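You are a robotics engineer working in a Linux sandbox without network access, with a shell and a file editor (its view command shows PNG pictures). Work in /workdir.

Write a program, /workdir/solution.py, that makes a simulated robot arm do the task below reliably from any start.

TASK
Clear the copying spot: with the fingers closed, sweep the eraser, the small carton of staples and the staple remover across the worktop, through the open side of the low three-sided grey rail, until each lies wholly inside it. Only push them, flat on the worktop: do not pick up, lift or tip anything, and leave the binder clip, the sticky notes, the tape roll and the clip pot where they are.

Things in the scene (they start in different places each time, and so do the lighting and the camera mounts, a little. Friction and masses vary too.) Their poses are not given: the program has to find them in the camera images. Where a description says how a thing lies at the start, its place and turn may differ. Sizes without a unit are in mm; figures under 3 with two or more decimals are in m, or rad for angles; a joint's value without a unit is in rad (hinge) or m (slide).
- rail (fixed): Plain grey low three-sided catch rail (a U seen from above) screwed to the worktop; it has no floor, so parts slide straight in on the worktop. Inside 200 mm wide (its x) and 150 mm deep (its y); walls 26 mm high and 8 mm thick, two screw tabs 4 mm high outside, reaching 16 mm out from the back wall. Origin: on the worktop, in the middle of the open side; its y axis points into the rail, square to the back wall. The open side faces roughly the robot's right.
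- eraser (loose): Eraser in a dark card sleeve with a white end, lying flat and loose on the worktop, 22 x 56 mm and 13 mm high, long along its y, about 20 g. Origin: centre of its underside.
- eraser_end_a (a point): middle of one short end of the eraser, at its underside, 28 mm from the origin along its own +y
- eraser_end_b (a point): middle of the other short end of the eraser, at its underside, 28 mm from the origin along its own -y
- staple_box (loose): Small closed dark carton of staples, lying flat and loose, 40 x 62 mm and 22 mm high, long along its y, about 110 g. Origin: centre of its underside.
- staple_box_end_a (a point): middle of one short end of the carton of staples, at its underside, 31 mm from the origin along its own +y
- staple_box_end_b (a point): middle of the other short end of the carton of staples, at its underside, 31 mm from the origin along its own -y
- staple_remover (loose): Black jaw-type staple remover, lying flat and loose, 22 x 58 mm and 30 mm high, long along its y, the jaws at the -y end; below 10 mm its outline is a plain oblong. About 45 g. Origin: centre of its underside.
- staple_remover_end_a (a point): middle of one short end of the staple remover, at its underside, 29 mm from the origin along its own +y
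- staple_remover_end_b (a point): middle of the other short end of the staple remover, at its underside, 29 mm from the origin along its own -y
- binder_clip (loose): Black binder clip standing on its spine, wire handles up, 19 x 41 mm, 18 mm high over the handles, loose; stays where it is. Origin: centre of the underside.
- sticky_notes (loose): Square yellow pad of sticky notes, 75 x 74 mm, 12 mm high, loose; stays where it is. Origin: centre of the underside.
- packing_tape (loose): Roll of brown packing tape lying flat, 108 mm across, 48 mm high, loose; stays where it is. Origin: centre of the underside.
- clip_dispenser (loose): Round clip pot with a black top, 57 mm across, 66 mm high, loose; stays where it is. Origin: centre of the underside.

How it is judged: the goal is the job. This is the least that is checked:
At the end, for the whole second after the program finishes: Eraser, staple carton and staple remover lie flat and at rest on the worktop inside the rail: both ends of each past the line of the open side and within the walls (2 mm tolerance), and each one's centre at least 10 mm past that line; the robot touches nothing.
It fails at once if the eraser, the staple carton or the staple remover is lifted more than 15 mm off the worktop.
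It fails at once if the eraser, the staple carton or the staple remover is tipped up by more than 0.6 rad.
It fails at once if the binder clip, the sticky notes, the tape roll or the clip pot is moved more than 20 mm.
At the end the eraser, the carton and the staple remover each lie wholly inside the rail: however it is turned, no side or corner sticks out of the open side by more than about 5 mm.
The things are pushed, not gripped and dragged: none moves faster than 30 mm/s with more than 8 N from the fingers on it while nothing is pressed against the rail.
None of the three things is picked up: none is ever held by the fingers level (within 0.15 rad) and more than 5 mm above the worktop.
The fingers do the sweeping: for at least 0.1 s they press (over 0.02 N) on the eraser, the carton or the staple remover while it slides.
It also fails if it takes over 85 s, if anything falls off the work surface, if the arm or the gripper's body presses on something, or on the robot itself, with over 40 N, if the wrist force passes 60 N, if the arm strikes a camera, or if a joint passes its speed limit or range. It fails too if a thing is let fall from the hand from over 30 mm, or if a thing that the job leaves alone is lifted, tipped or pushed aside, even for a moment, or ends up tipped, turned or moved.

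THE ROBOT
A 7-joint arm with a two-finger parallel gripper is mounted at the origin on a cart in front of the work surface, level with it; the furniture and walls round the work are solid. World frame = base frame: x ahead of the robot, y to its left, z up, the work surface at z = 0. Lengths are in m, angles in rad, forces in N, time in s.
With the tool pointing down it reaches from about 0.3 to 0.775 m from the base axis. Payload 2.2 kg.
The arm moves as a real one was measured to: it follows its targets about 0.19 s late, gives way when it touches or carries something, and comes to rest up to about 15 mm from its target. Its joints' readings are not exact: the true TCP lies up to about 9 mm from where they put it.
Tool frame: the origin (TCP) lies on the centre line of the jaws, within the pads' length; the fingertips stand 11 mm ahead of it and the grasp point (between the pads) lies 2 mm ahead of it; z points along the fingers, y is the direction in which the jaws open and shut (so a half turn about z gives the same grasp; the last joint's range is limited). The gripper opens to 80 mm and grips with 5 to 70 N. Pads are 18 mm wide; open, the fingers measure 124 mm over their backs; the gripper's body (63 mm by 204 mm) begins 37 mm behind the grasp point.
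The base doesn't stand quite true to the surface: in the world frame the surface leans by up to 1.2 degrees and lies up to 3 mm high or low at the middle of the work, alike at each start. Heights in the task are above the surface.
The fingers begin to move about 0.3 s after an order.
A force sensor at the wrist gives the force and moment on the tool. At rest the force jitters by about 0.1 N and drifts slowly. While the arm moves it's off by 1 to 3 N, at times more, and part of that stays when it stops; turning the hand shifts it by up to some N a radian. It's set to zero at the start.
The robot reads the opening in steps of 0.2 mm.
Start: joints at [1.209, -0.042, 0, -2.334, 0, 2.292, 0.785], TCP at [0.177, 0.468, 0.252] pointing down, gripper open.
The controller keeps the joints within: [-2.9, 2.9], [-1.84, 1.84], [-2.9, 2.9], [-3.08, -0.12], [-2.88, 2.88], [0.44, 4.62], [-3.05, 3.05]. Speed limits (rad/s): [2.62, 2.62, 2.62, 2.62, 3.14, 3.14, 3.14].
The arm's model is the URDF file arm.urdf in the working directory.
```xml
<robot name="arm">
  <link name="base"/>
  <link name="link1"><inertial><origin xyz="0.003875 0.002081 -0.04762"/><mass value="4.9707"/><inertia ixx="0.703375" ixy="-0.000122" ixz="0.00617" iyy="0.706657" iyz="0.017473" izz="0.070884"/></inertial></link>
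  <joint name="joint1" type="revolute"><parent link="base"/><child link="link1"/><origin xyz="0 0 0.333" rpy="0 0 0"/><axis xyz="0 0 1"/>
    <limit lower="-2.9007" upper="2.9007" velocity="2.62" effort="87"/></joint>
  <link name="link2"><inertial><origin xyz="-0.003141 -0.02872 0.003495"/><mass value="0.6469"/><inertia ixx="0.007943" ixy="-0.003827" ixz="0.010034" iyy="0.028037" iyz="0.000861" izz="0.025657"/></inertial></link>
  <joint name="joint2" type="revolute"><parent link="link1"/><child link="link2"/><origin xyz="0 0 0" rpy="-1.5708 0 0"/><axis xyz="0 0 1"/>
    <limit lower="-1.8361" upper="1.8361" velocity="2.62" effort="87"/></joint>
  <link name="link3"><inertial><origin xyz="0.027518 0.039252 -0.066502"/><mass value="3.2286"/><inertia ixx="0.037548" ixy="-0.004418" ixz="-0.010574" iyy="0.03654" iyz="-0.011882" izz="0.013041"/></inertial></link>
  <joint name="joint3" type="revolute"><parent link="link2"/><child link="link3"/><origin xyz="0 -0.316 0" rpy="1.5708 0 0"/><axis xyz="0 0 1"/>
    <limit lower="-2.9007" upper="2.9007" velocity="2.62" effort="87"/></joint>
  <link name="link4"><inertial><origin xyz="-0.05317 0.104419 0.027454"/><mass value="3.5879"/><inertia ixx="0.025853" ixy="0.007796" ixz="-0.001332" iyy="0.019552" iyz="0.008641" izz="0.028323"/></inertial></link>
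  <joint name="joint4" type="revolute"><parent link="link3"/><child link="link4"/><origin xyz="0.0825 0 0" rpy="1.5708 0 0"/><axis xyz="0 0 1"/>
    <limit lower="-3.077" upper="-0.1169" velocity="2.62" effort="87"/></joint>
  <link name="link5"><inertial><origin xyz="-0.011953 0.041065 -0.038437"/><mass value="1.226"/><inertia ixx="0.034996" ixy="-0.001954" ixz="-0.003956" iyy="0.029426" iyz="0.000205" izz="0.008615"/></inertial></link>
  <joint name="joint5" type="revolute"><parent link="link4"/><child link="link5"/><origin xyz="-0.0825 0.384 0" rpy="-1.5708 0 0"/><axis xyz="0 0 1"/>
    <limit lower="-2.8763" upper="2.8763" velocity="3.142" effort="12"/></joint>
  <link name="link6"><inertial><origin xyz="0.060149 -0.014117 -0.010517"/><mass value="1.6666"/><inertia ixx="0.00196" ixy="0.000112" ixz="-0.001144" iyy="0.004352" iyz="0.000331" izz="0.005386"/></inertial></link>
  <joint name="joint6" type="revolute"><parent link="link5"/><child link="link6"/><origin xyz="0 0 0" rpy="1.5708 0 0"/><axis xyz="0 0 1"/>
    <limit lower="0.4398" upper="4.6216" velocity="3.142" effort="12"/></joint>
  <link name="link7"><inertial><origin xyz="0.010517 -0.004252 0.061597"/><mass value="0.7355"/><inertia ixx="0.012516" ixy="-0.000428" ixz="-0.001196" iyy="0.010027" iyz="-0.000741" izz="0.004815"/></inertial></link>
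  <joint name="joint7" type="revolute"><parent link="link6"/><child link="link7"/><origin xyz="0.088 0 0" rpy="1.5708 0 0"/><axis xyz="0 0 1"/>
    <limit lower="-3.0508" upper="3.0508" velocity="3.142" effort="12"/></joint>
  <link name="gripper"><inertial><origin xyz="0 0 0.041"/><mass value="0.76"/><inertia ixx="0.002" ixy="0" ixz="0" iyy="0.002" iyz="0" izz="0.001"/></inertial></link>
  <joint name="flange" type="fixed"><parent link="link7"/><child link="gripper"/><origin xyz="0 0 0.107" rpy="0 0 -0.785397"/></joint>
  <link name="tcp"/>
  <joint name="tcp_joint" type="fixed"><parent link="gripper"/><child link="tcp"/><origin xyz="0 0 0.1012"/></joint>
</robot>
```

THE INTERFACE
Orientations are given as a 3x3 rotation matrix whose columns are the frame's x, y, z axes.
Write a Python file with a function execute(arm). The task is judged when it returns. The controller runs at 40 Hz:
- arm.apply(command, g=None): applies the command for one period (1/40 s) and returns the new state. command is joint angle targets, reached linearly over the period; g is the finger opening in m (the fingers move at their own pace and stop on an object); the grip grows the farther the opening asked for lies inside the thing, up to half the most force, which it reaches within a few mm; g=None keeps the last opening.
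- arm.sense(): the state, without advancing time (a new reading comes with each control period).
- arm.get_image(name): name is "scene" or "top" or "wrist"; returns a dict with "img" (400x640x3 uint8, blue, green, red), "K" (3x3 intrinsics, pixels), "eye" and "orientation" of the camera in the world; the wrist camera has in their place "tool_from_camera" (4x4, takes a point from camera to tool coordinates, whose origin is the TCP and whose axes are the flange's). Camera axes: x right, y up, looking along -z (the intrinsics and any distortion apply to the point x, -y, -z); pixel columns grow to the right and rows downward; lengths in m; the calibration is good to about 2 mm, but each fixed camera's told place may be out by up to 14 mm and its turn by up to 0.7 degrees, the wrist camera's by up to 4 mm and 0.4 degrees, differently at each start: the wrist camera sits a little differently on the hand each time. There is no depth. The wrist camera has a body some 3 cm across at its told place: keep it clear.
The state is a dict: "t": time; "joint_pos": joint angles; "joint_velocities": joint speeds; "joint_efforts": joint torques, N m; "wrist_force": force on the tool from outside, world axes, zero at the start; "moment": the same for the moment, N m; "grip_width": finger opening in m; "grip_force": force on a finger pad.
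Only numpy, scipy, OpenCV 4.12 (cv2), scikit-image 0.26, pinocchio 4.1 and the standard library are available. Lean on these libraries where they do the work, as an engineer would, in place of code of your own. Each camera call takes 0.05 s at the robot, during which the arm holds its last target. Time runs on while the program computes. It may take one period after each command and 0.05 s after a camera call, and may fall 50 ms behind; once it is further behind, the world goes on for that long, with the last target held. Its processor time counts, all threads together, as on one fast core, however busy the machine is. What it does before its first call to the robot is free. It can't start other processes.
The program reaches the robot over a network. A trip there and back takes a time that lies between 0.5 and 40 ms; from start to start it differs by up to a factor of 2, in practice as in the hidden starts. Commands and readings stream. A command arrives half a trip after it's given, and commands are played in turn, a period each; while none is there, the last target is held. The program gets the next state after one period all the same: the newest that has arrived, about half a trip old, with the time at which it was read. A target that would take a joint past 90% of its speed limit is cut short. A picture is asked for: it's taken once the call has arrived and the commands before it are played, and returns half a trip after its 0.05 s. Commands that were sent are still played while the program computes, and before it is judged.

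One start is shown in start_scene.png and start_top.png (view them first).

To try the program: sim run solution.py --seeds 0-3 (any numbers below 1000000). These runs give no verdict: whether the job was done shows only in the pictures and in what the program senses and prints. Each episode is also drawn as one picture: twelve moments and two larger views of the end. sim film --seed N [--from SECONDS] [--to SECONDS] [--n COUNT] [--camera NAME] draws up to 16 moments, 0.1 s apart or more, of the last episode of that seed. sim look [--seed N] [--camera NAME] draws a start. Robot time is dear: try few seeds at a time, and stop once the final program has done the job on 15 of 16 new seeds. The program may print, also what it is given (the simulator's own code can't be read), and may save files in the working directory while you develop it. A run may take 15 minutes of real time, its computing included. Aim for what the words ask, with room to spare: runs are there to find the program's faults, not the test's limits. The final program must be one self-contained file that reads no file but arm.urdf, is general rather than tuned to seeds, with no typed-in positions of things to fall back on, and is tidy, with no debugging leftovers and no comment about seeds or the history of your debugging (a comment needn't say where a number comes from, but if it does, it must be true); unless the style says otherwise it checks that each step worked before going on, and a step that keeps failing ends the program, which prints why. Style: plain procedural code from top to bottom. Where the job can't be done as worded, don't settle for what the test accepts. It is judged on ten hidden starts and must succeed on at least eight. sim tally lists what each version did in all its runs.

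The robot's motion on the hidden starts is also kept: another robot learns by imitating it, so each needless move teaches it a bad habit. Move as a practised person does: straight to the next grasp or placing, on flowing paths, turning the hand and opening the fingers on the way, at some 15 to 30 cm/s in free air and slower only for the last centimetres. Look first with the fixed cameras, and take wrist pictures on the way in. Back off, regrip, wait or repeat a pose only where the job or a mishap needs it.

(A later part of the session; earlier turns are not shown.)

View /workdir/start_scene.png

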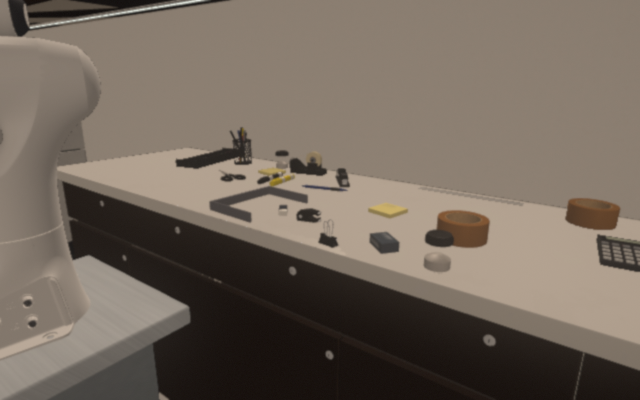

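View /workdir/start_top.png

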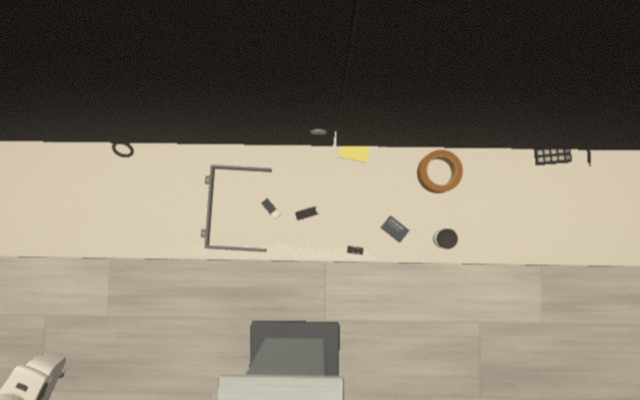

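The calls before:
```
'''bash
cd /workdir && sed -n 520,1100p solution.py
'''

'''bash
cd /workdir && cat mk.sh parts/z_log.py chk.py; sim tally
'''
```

```text
    view.speed = np.linalg.norm(hand_pose(q + change)[:3] - view.hand[:3]) / span

    # The closed pads show where the camera really sits on the hand.
    if len(robot.pad_offsets) < 5 and after["grip_width"] < 0.002:
        fit = locate(view, PADS, np.zeros(4), 0.008, 0)
        if fit and fit.match > 0.55:
            robot.pad_offsets.append(fit.state[[0, 1, 3]])
    if robot.pad_offsets:
        view.camera[:3, 3] -= np.median(robot.pad_offsets, axis=0)
    view.fingers = np.float64(cv2.convexHull(np.float32(project(view.K, view.camera, FINGERS)))[:, 0])
    view.camera = tool_frame(q) @ view.camera
    return view


def level(world, point):
    """The worktop's height at a point, from a plane through the sightings, near ones counting most."""
    if not world.heights:
        return 0.0
    x, y, z, doubt = np.array(world.heights).T
    A = np.c_[np.ones_like(x), x - point[0], y - point[1]]
    weights = 1 / (doubt ** 2 + (0.01 * np.hypot(A[:, 1], A[:, 2])) ** 2)
    prior = np.diag(np.array([0.008, 0.012, 0.012]) ** -2)
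    return np.linalg.solve(A.T @ (weights[:, None] * A) + prior, A.T @ (weights * z))[0]


def reversed_ends(shape, pose):
    """The pose or state of a part turned end for end about the middle of its dark patch."""
    return np.r_[to_world(pose, np.array([2 * shape.blob[2], 0])), pose[2] + np.pi, pose[3:]]


def rubber_contrast(view, state):
    """How plainly the outline of the eraser's white end shows, for the eraser in this state."""
    points, normals = silhouette(view, RUBBER, state)
    pixels = pixels_at(view, points, state)
    if not len(points) or not in_view(view, pixels).all():
        return np.nan
    profiles = brightness(view, pixels[:, None] + np.arange(-4, 5)[:, None] * normals[:, None])
    profiles = gaussian_filter1d(profiles[points[:, 0] > 0.015], 1, axis=1)
    return np.median(np.ptp(profiles, axis=1) / (profiles.max(axis=1) + 1))


def settle_ends(view, part, fit):
    """Of a fit and the same turned end for end, the better; a clear case settles it for good."""
    other = locate(view, part.shape, reversed_ends(part.shape, fit.state), 0.004, 0.1)
    if other is None:
        return fit
    if part.name == "eraser":
        lead = rubber_contrast(view, fit.state) - rubber_contrast(view, other.state)
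        clear = abs(lead) > 0.05
    else:
        lead = fit.match - other.match
        clear = abs(lead) > 0.12 and fit.shown > 0.9
    part.end_unsure = not clear
    if lead < 0 and (clear or part.name != "eraser"):
        part.pose, part.mapped = reversed_ends(part.shape, part.pose), reversed_ends(part.shape, part.mapped)
        return other
    return fit


def best_fit(world, view, item):
    """The rail or a part, fitted near where it should be; None if it does not show well enough."""
    guess = np.r_[item.pose, level(world, item.pose)]
    centres = np.array([solid.mean(axis=0) for solid in item.shape.solids])
    if not in_view(view, pixels_at(view, centres, guess)).any():
        return None
    if item.doubt is None:
        search = 0.018 if world.heights else 0.032
    else:
        search = np.clip(4 * item.doubt, 0.008, 0.04)
    if item is world.rail:
        swing, match, shown = 0.03, 0.5, 0.25
    else:
        swing = max(0.1, 90 * item.doubt) if item.moved else 0.1
        match, shown = (0.7, 0.6) if search > 0.015 else (0.55, 0.45)

    fit = locate(view, item.shape, guess, search, swing)
    if fit is None or fit.shown < shown:
        return None
    if item.end_unsure and view.hand[2] > guess[3] + 0.06:
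        fit = settle_ends(view, item, fit)
    return fit if fit.match > match and fit.doubt[:2].max() < 0.002 else None


def sight(world, view, item):
    """Update the rail or a part, and the worktop's height, from a picture; say whether it showed."""
    fit = best_fit(world, view, item)
    if fit is None:
        return False

    # A fix is worth less from far off to the side, and at speed.
    aside = np.linalg.norm(to_world(fit.state, item.outline).mean(axis=0) - view.camera[:2, 3])
    rough = item is world.rail
    doubt = fit.doubt[:2].max() + 0.0003 + 0.2 * aside ** 2 + 0.008 * view.speed + 0.001 * rough
    error = fit.state[:3] - item.pose
    error[2] = wrap(error[2])
    if item.doubt is None or np.linalg.norm(error[:2]) > 3 * (doubt + item.doubt):
        share = 1.0
    else:
        share = 1 / (1 + (doubt / (item.doubt + 0.0005)) ** 2)
    item.pose, item.doubt = fit.state[:3] - (1 - share) * error, np.sqrt(share) * doubt
    if not item.moved:
        item.anchor = Record(shift=item.pose[:2] - item.mapped[:2], doubt=item.doubt)

    # From higher up, dark things look a little small, and so a little low.
    height = fit.state[3] + 0.02 * (view.hand[2] - fit.state[3] - SKIM)
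    world.heights.append([*fit.state[:2], height, fit.doubt[3] + 0.0003 + 0.3 * aside ** 2 + 0.004 * rough])
    return True


def look(robot, world, items):
    """Sight things in one wrist picture, and shift those never sighted along with their neighbours."""
    view = wrist_view(robot)
    found = [item.name for item in items if sight(world, view, item)]
    anchored = [item for item in [world.rail] + world.parts if item.anchor]
    for item in [world.rail] + world.parts + world.others:
        if anchored and item.doubt is None:
            spans = np.array([np.linalg.norm(other.mapped[:2] - item.mapped[:2]) for other in anchored])
            doubts = np.hypot([other.anchor.doubt for other in anchored], 0.015 * spans)
            shifts = [other.anchor.shift for other in anchored]
            item.pose[:2] = item.mapped[:2] + np.average(shifts, axis=0, weights=doubts ** -2)
    return found


# ---------------------------------------------------------------- planning
# Candidate strokes are rolled out side by side, with points of the plane as complex numbers.
# A stroke's recipe has a `face` (quarter turns from the part's x axis to the heading it is pushed
# in) and a `grip` (the hand's yaw less that heading). A sweep steers by way of `via` into a `lane`
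# of the rail. A nudge (no lane) keeps a steady `bend`, only to get a part out of a tight spot.
# Near the clip pot or the tape roll the hand may be `stooped`: higher, and leaning over the part.

Recipe = namedtuple("Recipe", "start face grip via lane bend stooped")
NOWHERE = complex(np.nan, np.nan)


def depth_in_rail(world, part):
    """How far the part's hindmost corner is past the open side; negative if it is not in."""
    corners = to_local(world.rail.pose, to_world(part.pose, part.outline))
    along, across = corners.mean(axis=0)
    return corners[:, 0].min() if along < RAIL_DEPTH and abs(across) < RAIL_HALF else -np.inf


def outside(world):
    return [part for part in world.parts if depth_in_rail(world, part) < INSIDE]


def distance_map(polygons):
    free = np.ones(MAP_SHAPE, np.uint8)
    for polygon in polygons:
        fill(free, polygon, 0)
    return CELL * cv2.distanceTransform(free, cv2.DIST_L2, 5)


def free_space(world, part):
    """Distance to the nearest obstacle over the map, less a margin round what must stay put."""
    harmless = [to_world(world.rail.pose, oblong(*wall)) for wall in WALLS]
    harmless += [to_world(other.pose, other.outline) for other in world.parts if other is not part]
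    harmless += [oblong(world.rail.pose[0] + world.back, 1, -1, 1)]
    delicate = [to_world(other.pose, other.outline) for other in world.others]
    return np.minimum(distance_map(harmless), distance_map(delicate) - MARGIN)


def room_round(space, centres, aheads, outlines):
    """The least distance to an obstacle from each outline, once it is turned and placed."""
    cells = np.complex64((centres - plane(MAP_CORNER)) / CELL)[:, None]
    cells = cells + outlines * np.complex64(aheads / CELL)[:, None]
    return cv2.remap(space, cells.imag, cells.real, cv2.INTER_NEAREST, None, cv2.BORDER_REPLICATE).min(axis=1)


def room_for_body(world, hands, yaws, leans, skims):
    """The least distance from the gripper's body or its camera to anything tall enough to touch."""
    room = np.full(len(hands), np.inf)
    for other in world.tall:
        local = (plane(other.pose) - hands) * np.exp(-1j * yaws)
        body = np.hypot((abs(local.real + 0.05 * leans) - BODY_HALF[0]).clip(0),
                        (abs(local.imag) - BODY_HALF[1]).clip(0))
        camera = abs(local - CAMERA_AHEAD + CAMERA_HEIGHT * leans) - CAMERA_RADIUS
        for gap, underside in ((body, BODY_HEIGHT),
                               (camera, CAMERA_HEIGHT + CAMERA_AHEAD * leans - CAMERA_RADIUS)):
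            low = skims + underside < other.height + 0.01
            room[low] = np.minimum(room, gap - other.radius)[low]
    return room


def arm_limits(hands, yaws, leans):
    """The reach to spare at each hand pose, and whether the wrist's joints can take it."""
    wrists = hands - WRIST_HEIGHT * leans * np.exp(1j * yaws)
    # The angle between the fingers and the forearm, which slopes more the farther it reaches.
    bend = 0.33 + 2.1 * (abs(wrists) - 0.5) - leans * np.exp(1j * (yaws - np.angle(wrists)))
    last_joint = np.angle(wrists) + np.pi / 4 - yaws + 0.9 * np.angle(bend)
    return REACH - abs(wrists), (abs(last_joint) < LAST_JOINT_RANGE) & (bend.real > 0.12)


def rim(half_x, half_y, count):
    """Points round centred oblongs, `count` to a side."""
    side = 1 + 1j * np.linspace(-1, 1, count + 1)[:-1]
    square = np.concatenate([side * 1j ** k for k in range(4)])
    return np.outer(half_x, square.real) + 1j * np.outer(half_y, square.imag)


def roll(world, part, space, recipes, steps, least):
    """The points the recipes get to unblocked: for each, whose it is, its step, pose and cost so far."""
    start, face, grip, via, lane, bend, stooped = map(np.array, zip(*recipes))
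    depth, width = np.array(part.shape.half)[[face % 2, 1 - face % 2]]
    lean, skim = np.where(stooped, STOOP, LEAN), np.where(stooped, part.shape.stooped_skim, SKIM)
    # The side or corner of the fingertips that leads goes on the middle of the part's face.
    leading = (PAD_HALF[0] * np.sign(np.cos(grip).round(3)) + 0.002 * stooped
               - 1j * PAD_HALF[1] * np.sign(np.sin(grip).round(3)))
    tips = -depth - leading * np.exp(1j * grip)
    outline = np.complex64(rim(depth, width, 7))
    fingers = np.complex64(tips[:, None] + np.exp(1j * grip)[:, None] * rim(*FINGER_HALF, 3))
    # The part stays square on the fingers up to this curvature, and best when pushed broadside.
    tightest = np.where(grip == 0, 1, 0.6) / np.maximum(0.04, 2.5 * depth)
    effort = np.where(depth > width, 1.3, 1.0)
    mouth, inward = plane(world.rail.pose), np.exp(1j * world.rail.pose[2])

    live, passed, points = np.arange(len(recipes)), np.isnan(via), []
    centre = plane(start)
    mid_yaw = np.angle(centre) + np.pi / 4      # the hand's yaw with the last joint at zero
    heading = mid_yaw + wrap(start[:, 2] + face * np.pi / 2 + grip - mid_yaw) - grip
    cost = 0.02 * np.abs(heading + grip - world.rail.pose[2]) + 0.08 * stooped
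    for k in range(steps):
        ahead, yaw = np.exp(1j * heading), heading + grip[live]
        contact = centre - RUN_UP * ahead * (k == 0)
        hand = contact + tips[live] * ahead
        edge_room = centre.real - world.rail.pose[0] - world.front - 0.01
        part_room = np.minimum(room_round(space, centre, ahead, outline[live]), edge_room)
        hand_room = np.minimum(room_round(space, contact, ahead, fingers[live]),
                               room_for_body(world, hand, yaw, lean[live], skim[live]))
        spare, possible = arm_limits(hand, yaw, lean[live])
        if k == 0:
            allowed = np.minimum(least, part_room - 0.001)
        clear = (part_room >= allowed[live]) & (hand_room >= least) & (spare > 0) & possible
        crowding = (1 - np.min([part_room, hand_room, spare], axis=0) / 0.022).clip(0) ** 2
        cost = cost + STRIDE * (effort[live] + (30 if k == 0 else 8) * crowding)
        live, centre, heading, ahead, cost = (a[clear] for a in (live, centre, heading, ahead, cost))
        points.append((live, np.full(len(live), k), centre, heading, cost))
        if not len(live):
            break

        passed[live] |= abs(via[live] - centre) < 0.045
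        along = np.maximum(((centre - mouth) / inward).real + 0.08, -0.01)
        aim = np.where(passed[live], mouth + inward * (along + 1j * lane[live]), via[live])
        steer = np.clip(np.angle((aim - centre) * np.conj(ahead)) / 0.025 / tightest[live], -1, 1)
        swerve = STRIDE * tightest[live] * np.where(np.isnan(lane[live]), bend[live], steer)
        # A pushed part runs like a cart with its axle a little ahead of its centre.
        axle = centre + depth[live] / 2 * ahead + STRIDE * ahead * np.exp(0.5j * swerve)
        heading = heading + swerve
        centre = axle - depth[live] / 2 * np.exp(1j * heading)
        cost = cost + 0.05 * abs(swerve)
    owners, counts, centres, headings, costs = map(np.concatenate, zip(*points))
    return Record(owners=owners, steps=counts, centres=centres, headings=headings, costs=costs, least=least,
                  recipes=recipes, depth=depth, width=width, tips=tips, lean=lean, skim=skim)


def delivery_costs(world, part, paths):
    """The cost of ending a sweep at each point: well inside, and out of the way of later parts."""
    local = (paths.centres - plane(world.rail.pose)) * np.exp(-1j * world.rail.pose[2])
    slant = paths.headings - world.rail.pose[2]
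    depth = (local.real - paths.depth[paths.owners] * abs(np.cos(slant))
             - paths.width[paths.owners] * abs(np.sin(slant)))
    waiting = [2 * other.shape.half[1] + 0.008 for other in outside(world) if other is not part]
    wanted = min(0.028 + sum(waiting), 0.078)
    costs = paths.costs + 3 * (wanted - depth).clip(0) + len(waiting) * (0.04 - abs(local.imag)).clip(0)
    arrived = (depth > INSIDE + 0.01) & (abs(local.imag) < RAIL_HALF) & (local.real < RAIL_DEPTH)
    return np.where(arrived & (paths.steps > 0), costs, np.inf)


def postures(world, pose):
    gaps = [np.linalg.norm(other.pose[:2] - pose[:2]) - other.radius for other in world.tall]
    return (False, True) if min(gaps) < 0.15 else (False,)


def sweeps(world, start, distances=(0.08, 0.13, 0.2), bearings=15, lanes=7):
    inward = world.rail.pose[2]
    vias = [NOWHERE] + [plane(start) + distance * np.exp(1j * (inward + bearing))
                        for distance in distances for bearing in np.linspace(-1.6, 1.6, bearings)]
    faces = [face for face in range(4) if abs(wrap(start[2] + face * np.pi / 2 - inward)) < 2.2]
    return [Recipe(start, face, 0.0, via, lane, 0.0, stooped) for face, via, lane, stooped
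            in product(faces, vias, np.linspace(-0.058, 0.058, lanes), postures(world, start))]


def make_stroke(part, paths, end, cost):
    owner = paths.owners[end]
    way = (paths.owners == owner) & (paths.steps <= paths.steps[end])
    return Record(part=part, recipe=paths.recipes[owner], cost=cost, least=paths.least,
                  tips=paths.tips[owner], lean=paths.lean[owner], skim=paths.skim[owner],
                  centres=paths.centres[way], headings=paths.headings[way])


def best_sweep(world, part, space, recipes, least):
    paths = roll(world, part, space, recipes, 100, least)
    costs = delivery_costs(world, part, paths)
    return make_stroke(part, paths, costs.argmin(), costs.min()) if np.isfinite(costs).any() else None


def best_nudge(world, part, space, least):
    """A short stroke after which the part can be swept in, or None."""
    ways = list(product((0, np.pi / 2, -np.pi / 2), (0, 0.5, -0.5, 1, -1)))
    ways += [(side * grip, 0) for grip in (0.2, 0.4, 0.6, 0.8, 1.2, 1.95, 2.35) for side in (1, -1)]
    recipes = [Recipe(part.pose, face, grip, NOWHERE, np.nan, bend, stooped)
               for face, (grip, bend), stooped in product(range(4), ways, postures(world, part.pose))]
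    paths = roll(world, part, space, recipes, 16, least)
    # A corner of the fingers does not keep a part square, so it serves for a short way only.
    cornered = np.array([abs(np.sin(2 * recipe.grip)) > 0.1 for recipe in recipes])[paths.owners]
    costs = paths.costs + 0.3 + 0.3 * cornered
    ends = np.flatnonzero(np.isin(paths.steps, (3, 6, 10, 15)) & ~(cornered & (paths.steps > 6)))
    ends = ends[costs[ends].argsort()]

    # Try the cheapest nudges first, a batch at a time, each with the sweeps that could follow it.
    for batch in range(0, len(ends), 50):
        onward, nudges = [], []
        for end in ends[batch:batch + 50]:
            centre = paths.centres[end]
            yaw = paths.headings[end] - recipes[paths.owners[end]].face * np.pi / 2
            more = sweeps(world, np.array([centre.real, centre.imag, yaw]), (0.12,), 8, 3)
            onward += more
            nudges += [end] * len(more)
        after = roll(world, part, space, onward, 100, least + 0.002)
        nudges = np.array(nudges)[after.owners]
        totals = costs[nudges] + delivery_costs(world, part, after)
        if np.isfinite(totals).any():
            return make_stroke(part, paths, nudges[totals.argmin()], totals.min())
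    return None


def plan(world):
    """The next stroke: for the nearest part that has a good way in, else the least awkward."""
    parts = outside(world)
    distances = {part.name: np.linalg.norm(to_local(world.rail.pose, part.pose[:2]) - [RAIL_DEPTH / 2, 0])
                 for part in parts}
    parts.sort(key=lambda part: distances[part.name])
    spaces = [free_space(world, part) for part in parts]

    def detour(stroke):
        return stroke.cost - distances[stroke.part.name]

    for least in CLEARANCES:
        options = []
        for part, space in zip(parts, spaces):
            stroke = best_sweep(world, part, space, sweeps(world, part.pose), least)
            if stroke and detour(stroke) < 0.4:
                return stroke
            options += [stroke] if stroke else []
        if not options or min(map(detour, options)) > 0.5:
            options += filter(None, (best_nudge(world, *job, least) for job in zip(parts, spaces)))
        if options:
            return min(options, key=detour)
    raise RuntimeError(f"there is no room to push the {parts[0].name} without touching something else")


def face_now(stroke):
    """The stroke's face, for the part as it is now known to lie."""
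    return int(np.round((stroke.headings[0] - stroke.part.pose[2]) / (np.pi / 2))) % 4


def refit(world, stroke):
    """The stroke planned afresh on the same face, or None if it no longer fits."""
    part, face, least = stroke.part, face_now(stroke), max(stroke.least - 0.002, 0.001)
    space = free_space(world, part)
    recipe = stroke.recipe._replace(start=part.pose, face=face)
    if np.isnan(recipe.lane):
        paths = roll(world, part, space, [recipe], len(stroke.centres), least)
        fits = len(paths.steps) >= max(3, len(stroke.centres) - 2)
        return make_stroke(part, paths, -1, stroke.cost) if fits else None
    recipes = [recipe] + [other for other in sweeps(world, part.pose)
                          if (other.face, other.stooped) == (face, recipe.stooped)]
    return best_sweep(world, part, space, recipes, least)


# ---------------------------------------------------------------- the job

def landing(stroke):
    """The (x, y, yaw) at which the fingers come down behind the part."""
    pose = stroke.part.pose
    heading = stroke.headings[0] + wrap(pose[2] - stroke.headings[0], np.pi / 2)
    point = plane(pose) + (stroke.tips - RUN_UP) * np.exp(1j * heading)
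    return np.array([point.real, point.imag, heading + stroke.recipe.grip])


def aim_at(robot, stroke, start, duration):
    """Move the hand's destination over the stroke's landing place."""
    x, y, yaw = landing(stroke) - destination(robot)[[0, 1, 3]]
    return add_move(robot, [x, y, 0, yaw, 0], start, duration)


def withdraw(robot, world, heading):
    """Draw the fingers back off the part and up; return the time they are up."""
    add_move(robot, [-0.006 * np.cos(heading), -0.006 * np.sin(heading), 0, 0, 0], now(robot), 0.35)
    return change_height(robot, level(world, destination(robot)) + HOVER, now(robot) + 0.1, 0.65)


def travel_height(world, start, end):
    """How high the fingertips must be to pass over whatever stands between two places."""
    line = np.linspace(plane(start), plane(end), 60)
    return max([HOVER] + [other.height + 0.025 for other in world.tall
                          if abs(line - plane(other.pose)).min() < other.radius + 0.02])


def approach(robot, world, stroke):
    """Travel to just above the landing place, looking on the way; return the refitted stroke or None."""
    part, hand, goal = stroke.part, destination(robot), landing(stroke)
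    first = not world.heights
    rising = course(robot, now(robot))[2] < hand[2] - 0.03
    start = now(robot) + 0.32 * rising
    floor = level(world, goal)
    climb = floor + travel_height(world, hand, goal) - hand[2]
    cruise = max(np.linalg.norm([*(goal[:2] - hand[:2]), climb]) / TRAVEL_SPEED,
                 abs(goal[2] - hand[3]) / TURN_SPEED, 0.25)
    duration = cruise + min(0.6, 0.3 + cruise)
    arrival = aim_at(robot, stroke, start, duration)
    add_move(robot, [0, 0, 0, 0, stroke.lean - hand[4]], start, duration)
    add_move(robot, [0, 0, climb, 0, 0], start, 0.5 if climb > 0.01 else duration)
    change_height(robot, floor + LOW_HOVER, arrival - 0.4, 0.8)

    if rising and duration > 1.3:
        follow(robot, start + 0.35)
        look(robot, world, [world.rail] + [other for other in world.parts if other.moved])
    for early in (1.3, 0.9, 0.5) if first else (0.5,) * (part.doubt is None):
        follow(robot, arrival - early)
        look(robot, world, [part] + [world.rail] * first)
        aim_at(robot, stroke, now(robot), early)
    follow(robot, arrival - 0.15)
    if not look(robot, world, [part]):
        follow(robot, arrival + 0.15)
        if not look(robot, world, [part]):
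            return None
    return refit(world, stroke)


def add_push(robot, stroke):
    """Add the hand's path along the stroke, at the pace it allows; return when contact begins and ends."""
    headings = np.r_[stroke.headings[0], stroke.headings]
    tips = np.r_[stroke.centres[0] - RUN_UP * np.exp(1j * headings[0]), stroke.centres]
    tips += stroke.tips * np.exp(1j * headings)
    # What the last look changed at the start is worked off along the way.
    fading = np.clip(1 - (np.arange(len(tips)) - 1) * STRIDE / 0.25, 0, 1)
    tips += (plane(destination(robot)) - tips[0]) * fading
    path = np.zeros((len(tips), 5))
    path[:, 0], path[:, 1], path[:, 3] = tips.real, tips.imag, headings

    lengths = np.abs(np.diff(tips))
    limits = np.minimum(PUSH_SPEED, PUSH_TURN_SPEED * lengths / (np.abs(np.diff(headings)) + 1e-9))
    limits[[0, -1]] = CONTACT_SPEED
    way = np.cumsum(lengths)
    speeds = np.sqrt((limits ** 2 + 2 * PUSH_ACCELERATION * np.abs(way[:, None] - way)).min(axis=1))
    stamps = now(robot) + 0.15 + np.r_[0, np.cumsum(lengths / speeds)]
    times = np.arange(now(robot), stamps[-1] + 0.15, 0.005)
    offsets = np.array([np.interp(times, stamps, column) for column in (path - path[0]).T]).T
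    robot.moves.append((times, gaussian_filter1d(offsets, 12, axis=0, mode="nearest", truncate=2.5)))
    return stamps[1], stamps[-1]


def riding_pose(stroke, hand, slip):
    """Where the part is if it lies on the fingers, `slip` away from square."""
    heading = hand[3] - stroke.recipe.grip
    centre = plane(hand) - stroke.tips * np.exp(1j * heading)
    pose = np.array([centre.real, centre.imag, heading - stroke.recipe.face * np.pi / 2])
    return np.r_[to_world(pose, slip[:2]), pose[2] + slip[2]]


def push(robot, world, stroke):
    """Come down behind the part and push it along the stroke; return what went wrong, if anything."""
    part, start = stroke.part, now(robot)
    aim_at(robot, stroke, start, 0.4)
    down = change_height(robot, level(world, landing(stroke)) + stroke.skim, start, 0.9)
    follow(robot, start + 0.2)
    if look(robot, world, [part]):
        aim_at(robot, stroke, now(robot), 0.35)
        change_height(robot, level(world, landing(stroke)) + stroke.skim, now(robot), 0.5)
    stroke.recipe = stroke.recipe._replace(face=face_now(stroke))
    resting_force = robot.state["wrist_force"].copy()
    if not follow(robot, down - 0.3, resting_force):
        return "the fingers came down on something"

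    contact, end = add_push(robot, stroke)
    part.moved, slip, unseen = True, np.zeros(3), 0
    for moment in np.linspace(end, contact + 0.25, int(np.ceil((end - contact) / 0.45)))[::-1]:
        if not follow(robot, moment, resting_force):
            if now(robot) > contact:
                part.pose = riding_pose(stroke, hand_pose(robot.state["joint_pos"]), slip)
            return "the hand met resistance"
        view = wrist_view(robot)
        part.pose, part.doubt = riding_pose(stroke, view.hand, slip), 0.003
        if not sight(world, view, part):
            unseen += 1
            if unseen == 2 and stroke.recipe.grip == 0:    # the fingers may hide a part at their side
                return f"the {part.name} was lost from sight"
            continue
        square, unseen = riding_pose(stroke, view.hand, np.zeros(3)), 0
        slip = np.r_[to_local(square, part.pose[:2]), wrap(part.pose[2] - square[2])]
        if moment < end:
            if np.linalg.norm(slip[:2]) > 0.012 or abs(slip[2]) > 0.3:
                return f"the {part.name} slipped off the fingers"
            change_height(robot, level(world, course(robot, now(robot) + 0.5)) + stroke.skim, now(robot), 0.5)
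    part.pose = riding_pose(stroke, destination(robot), slip)
    part.doubt = 0.01 if unseen else 0.002
    return None


def next_stroke(robot, world):
    if now(robot) > LAST_START:
        raise RuntimeError("time has run out")
    stroke = plan(world)
    for _ in range(2):      # the clock catches up with the time that planning took
        step(robot)
    return stroke


def clear_spot(robot, world):
    mishaps = 0
    stroke = next_stroke(robot, world)
    while True:
        part = stroke.part
        stroke = approach(robot, world, stroke)
        if stroke is None:
            trouble = f"the {part.name} did not lie as expected"
            up = change_height(robot, level(world, part.pose) + HOVER, now(robot), 0.6)
        else:
            trouble = push(robot, world, stroke)
            if trouble:
                follow(robot, brake(robot))
            heading = destination(robot)[3] - stroke.recipe.grip
            if not trouble and part.doubt < 0.005 and outside(world):
                stroke = next_stroke(robot, world)
                withdraw(robot, world, heading)
                continue
            up = withdraw(robot, world, heading)

        # After the last sweep, a mishap or a nudge that ended out of sight: look from above.
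        follow(robot, up)
        if trouble:
            print(f"At {robot.state['t']:.1f} s {trouble}.")
            mishaps, part.doubt = mishaps + 1, 0.01
        found = look(robot, world, [world.rail] + world.parts)
        if not outside(world):
            if trouble and part.name not in found:
                raise RuntimeError(f"the wrist camera does not show whether the {part.name} went in")
            return
        if mishaps == MAX_MISHAPS:
            raise RuntimeError(f"{mishaps} strokes went wrong")
        stroke = next_stroke(robot, world)


def execute(arm):
    try:
        world = survey(arm.get_image("top"))
        clear_spot(connect(arm), world)
    except RuntimeError as error:
        print(f"Stopped: {error}.")
    else:
        print("The eraser, the carton and the staple remover lie inside the rail.")
```

```text
cp solution.py dev.py; cat solution.py parts/z_log.py > run.py

import pickle,glob,time
LOG=dict(steps=[],pics=[],ev=[],sights=[],strokes=[]); G={}
_step,_view,_sight,_push,_survey,_exec,_locate=step,wrist_view,sight,push,survey,execute,locate
def step(r,lead=0.):
    G['r']=r; _step(r,lead); LOG['steps'].append((r.state,course(r,r.state['t']),r.q.copy()))
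def wrist_view(r):
    v=_view(r); LOG['pics'].append((r.state['t'],v)); return v
def locate(v,sh,*a):
    f=_locate(v,sh,*a); G.setdefault('f',[]).append(f); return f
def sight(w,v,it):
    G['f']=[]; p0=it.pose.copy(); ok=_sight(w,v,it)
    LOG['sights'].append((len(LOG['pics'])-1,it.name,ok,p0,it.pose.copy(),list(G['f']),level(w,v.hand),G.get('s'))); return ok
def push(r,w,s):
    G['s']=len(LOG['strokes']); t=now(r); LOG['strokes'].append([t,s]); out=_push(r,w,s); LOG['strokes'][-1]+=[now(r),out,[o.pose.copy() for o in w.others]]; G['s']=None; return out
def survey(p):
    LOG['top']=p; w=_survey(p); G['w']=w; return w
def execute(arm):
    try: _exec(arm)
    finally:
        LOG['top2']=arm.get_image('top'); LOG['w']=G.get('w'); LOG['pads']=G['r'].pad_offsets
        for t,v in LOG['pics']: v.grey=np.uint8(v.grey)
        print('log',len(glob.glob('data/run*.pkl')),[(s[1].part.name,s[1].recipe.face,'N'*int(np.isnan(s[1].recipe.lane))+'S'*s[1].recipe.stooped,round(s[1].recipe.grip,1),round(float(s[1].cost),2),round(s[0],1)) for s in LOG['strokes']],'depth',[round(float(depth_in_rail(G['w'],p)),3) for p in G['w'].parts])
        for s in LOG['strokes']: s[1].recipe=tuple(s[1].recipe)
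        k=len(glob.glob('data/run*.pkl')); pickle.dump(LOG,open(f'data/run{k}.pkl','wb'))
import pickle,sys,numpy as np,cv2,dev as S
np.set_printoptions(precision=1,suppress=True,linewidth=170)
ims=[]
for k in sys.argv[1:]:
    L=pickle.load(open(f'data/run{k}.pkl','rb')); w=L['w']; d=L['top']; cam=np.eye(4);cam[:3,:3]=d['orientation'];cam[:3,3]=d['eye']
    a,b=[np.float32(L[n]['img']) for n in('top','top2')]; out=[]
    for o,z,r in zip(w.others,(.05,.03,.01,.01),(15,26,11,22)):
        c=S.project(d['K'],cam,np.r_[o.mapped[:2],z]).round().astype(int); A,B=[np.ascontiguousarray(x[c[1]-r:c[1]+r,c[0]-r:c[0]+r,0]) for x in(a,b)]
        try: cc,Wp=cv2.findTransformECC(A,B,np.eye(2,3,dtype='f'),cv2.MOTION_EUCLIDEAN,(3,50,1e-5),None,3); out.append('%.1f(%.2f)'%(2.6*np.linalg.norm(Wp@[r,r,1]-r),cc))
        except cv2.error: out.append('??')
    tips=[];slip=[];ms=[];no=0
    for i,name,ok,p0,p1,fs,lev,s in L['sights']:
        v=L['pics'][i][1]
        if s is not None and v.hand[2]<.025:
            if not ok: no+=1; continue
            f=max([f for f in fs if f],key=lambda f:f.match); ms.append(f.match)
            st=L['strokes'][s][1]
            if not st.recipe[6]: tips.append((v.hand[2]-f.state[3])*1e3)
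            h=v.hand[3]-st.recipe[2]; slip.append([abs(S.to_local(np.r_[v.hand[:2],h],f.state[:2])[1]+st.tips.imag)*1e3,abs((f.state[2]-h+np.pi/4)%(np.pi/2)-np.pi/4)*57])
    F=max(np.linalg.norm(l[0]['wrist_force']) for l in L['steps']); E=max(np.abs(S.hand_pose(l[0]['joint_pos'])-l[1])[:3].max() for l in L['steps'] if l[1][2]<.02)
    print(k,'moved mm pot/tape/clip/notes',' '.join(out),'| tip %.1f..%.1f'%(min(tips),max(tips)),'slip mm,deg',np.max(slip,0),'match>%.2f unseen %d F %.1f err %.1f'%(min(ms),no,F,E*1e3),'rail',w.rail.doubt is not None,[s[3] for s in L['strokes'] if s[3]])
    for n,st in enumerate(L['strokes']):
        if np.isnan(st[1].recipe[4]) or st[1].recipe[6]:
            for t,v in [p for p in L['pics'] if st[0]-.2<p[0]<st[2]][0:4]:
                im=cv2.cvtColor(np.uint8(255*(v.grey/255)**.7),8)
                for o,p,zs in zip(w.others,st[4],((0,.066),(0,.048),(0,),(0,.012))):
                    for z in zs:
                        P=np.c_[S.to_world(p,o.outline),np.full(len(o.outline),z+S.level(w,p))]
                        if ((v.camera[:3,3]-P)@v.camera[:3,2]).min()>.01: cv2.polylines(im,[S.project(v.K,v.camera,P).astype(np.int32)],True,(0,0,255),2)
                ims.append(cv2.putText(cv2.resize(im,None,fx=.6,fy=.6,interpolation=cv2.INTER_AREA),f'{k} s{n} {t:.1f}',(5,20),0,.6,(255,0,0),2))
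if ims:
    while len(ims)%5: ims.append(0*ims[0])
    cv2.imwrite('m3.png',np.vstack([np.hstack(ims[i:i+5]) for i in range(0,len(ims),5)]))
version 1, cap.py: 1 runs, on seeds 0; peak wrist force 0 N, highest fall 0 mm, largest shift of a thing to be left alone 0 mm
version 2, ex1.py: 1 runs, on seeds 0; peak wrist force 8 N, highest fall 0 mm, largest shift of a thing to be left alone 0 mm
version 3, ex2.py: 1 runs, on seeds 9; peak wrist force 6 N, highest fall 0 mm, largest shift of a thing to be left alone 0 mm
version 4, run.py: 1 runs, on seeds 1; peak wrist force 2 N, highest fall 0 mm, largest shift of a thing to be left alone 0 mm
version 5, ex3.py: 1 runs, on seeds 17; peak wrist force 4 N, highest fall 0 mm, largest shift of a thing to be left alone 0 mm
version 6, run.py: 3 runs, on seeds 2-3,23; peak wrist force 2 N, highest fall 0 mm, largest shift of a thing to be left alone 0 mm
version 7, run.py: 3 runs, on seeds 4,16,31; peak wrist force 2 N, highest fall 0 mm, largest shift of a thing to be left alone 0 mm
version 8, ex4.py: 1 runs, on seeds 10; peak wrist force 18 N, highest fall 0 mm, largest shift of a thing to be left alone 0 mm
The program as it stands hasn't run.
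```

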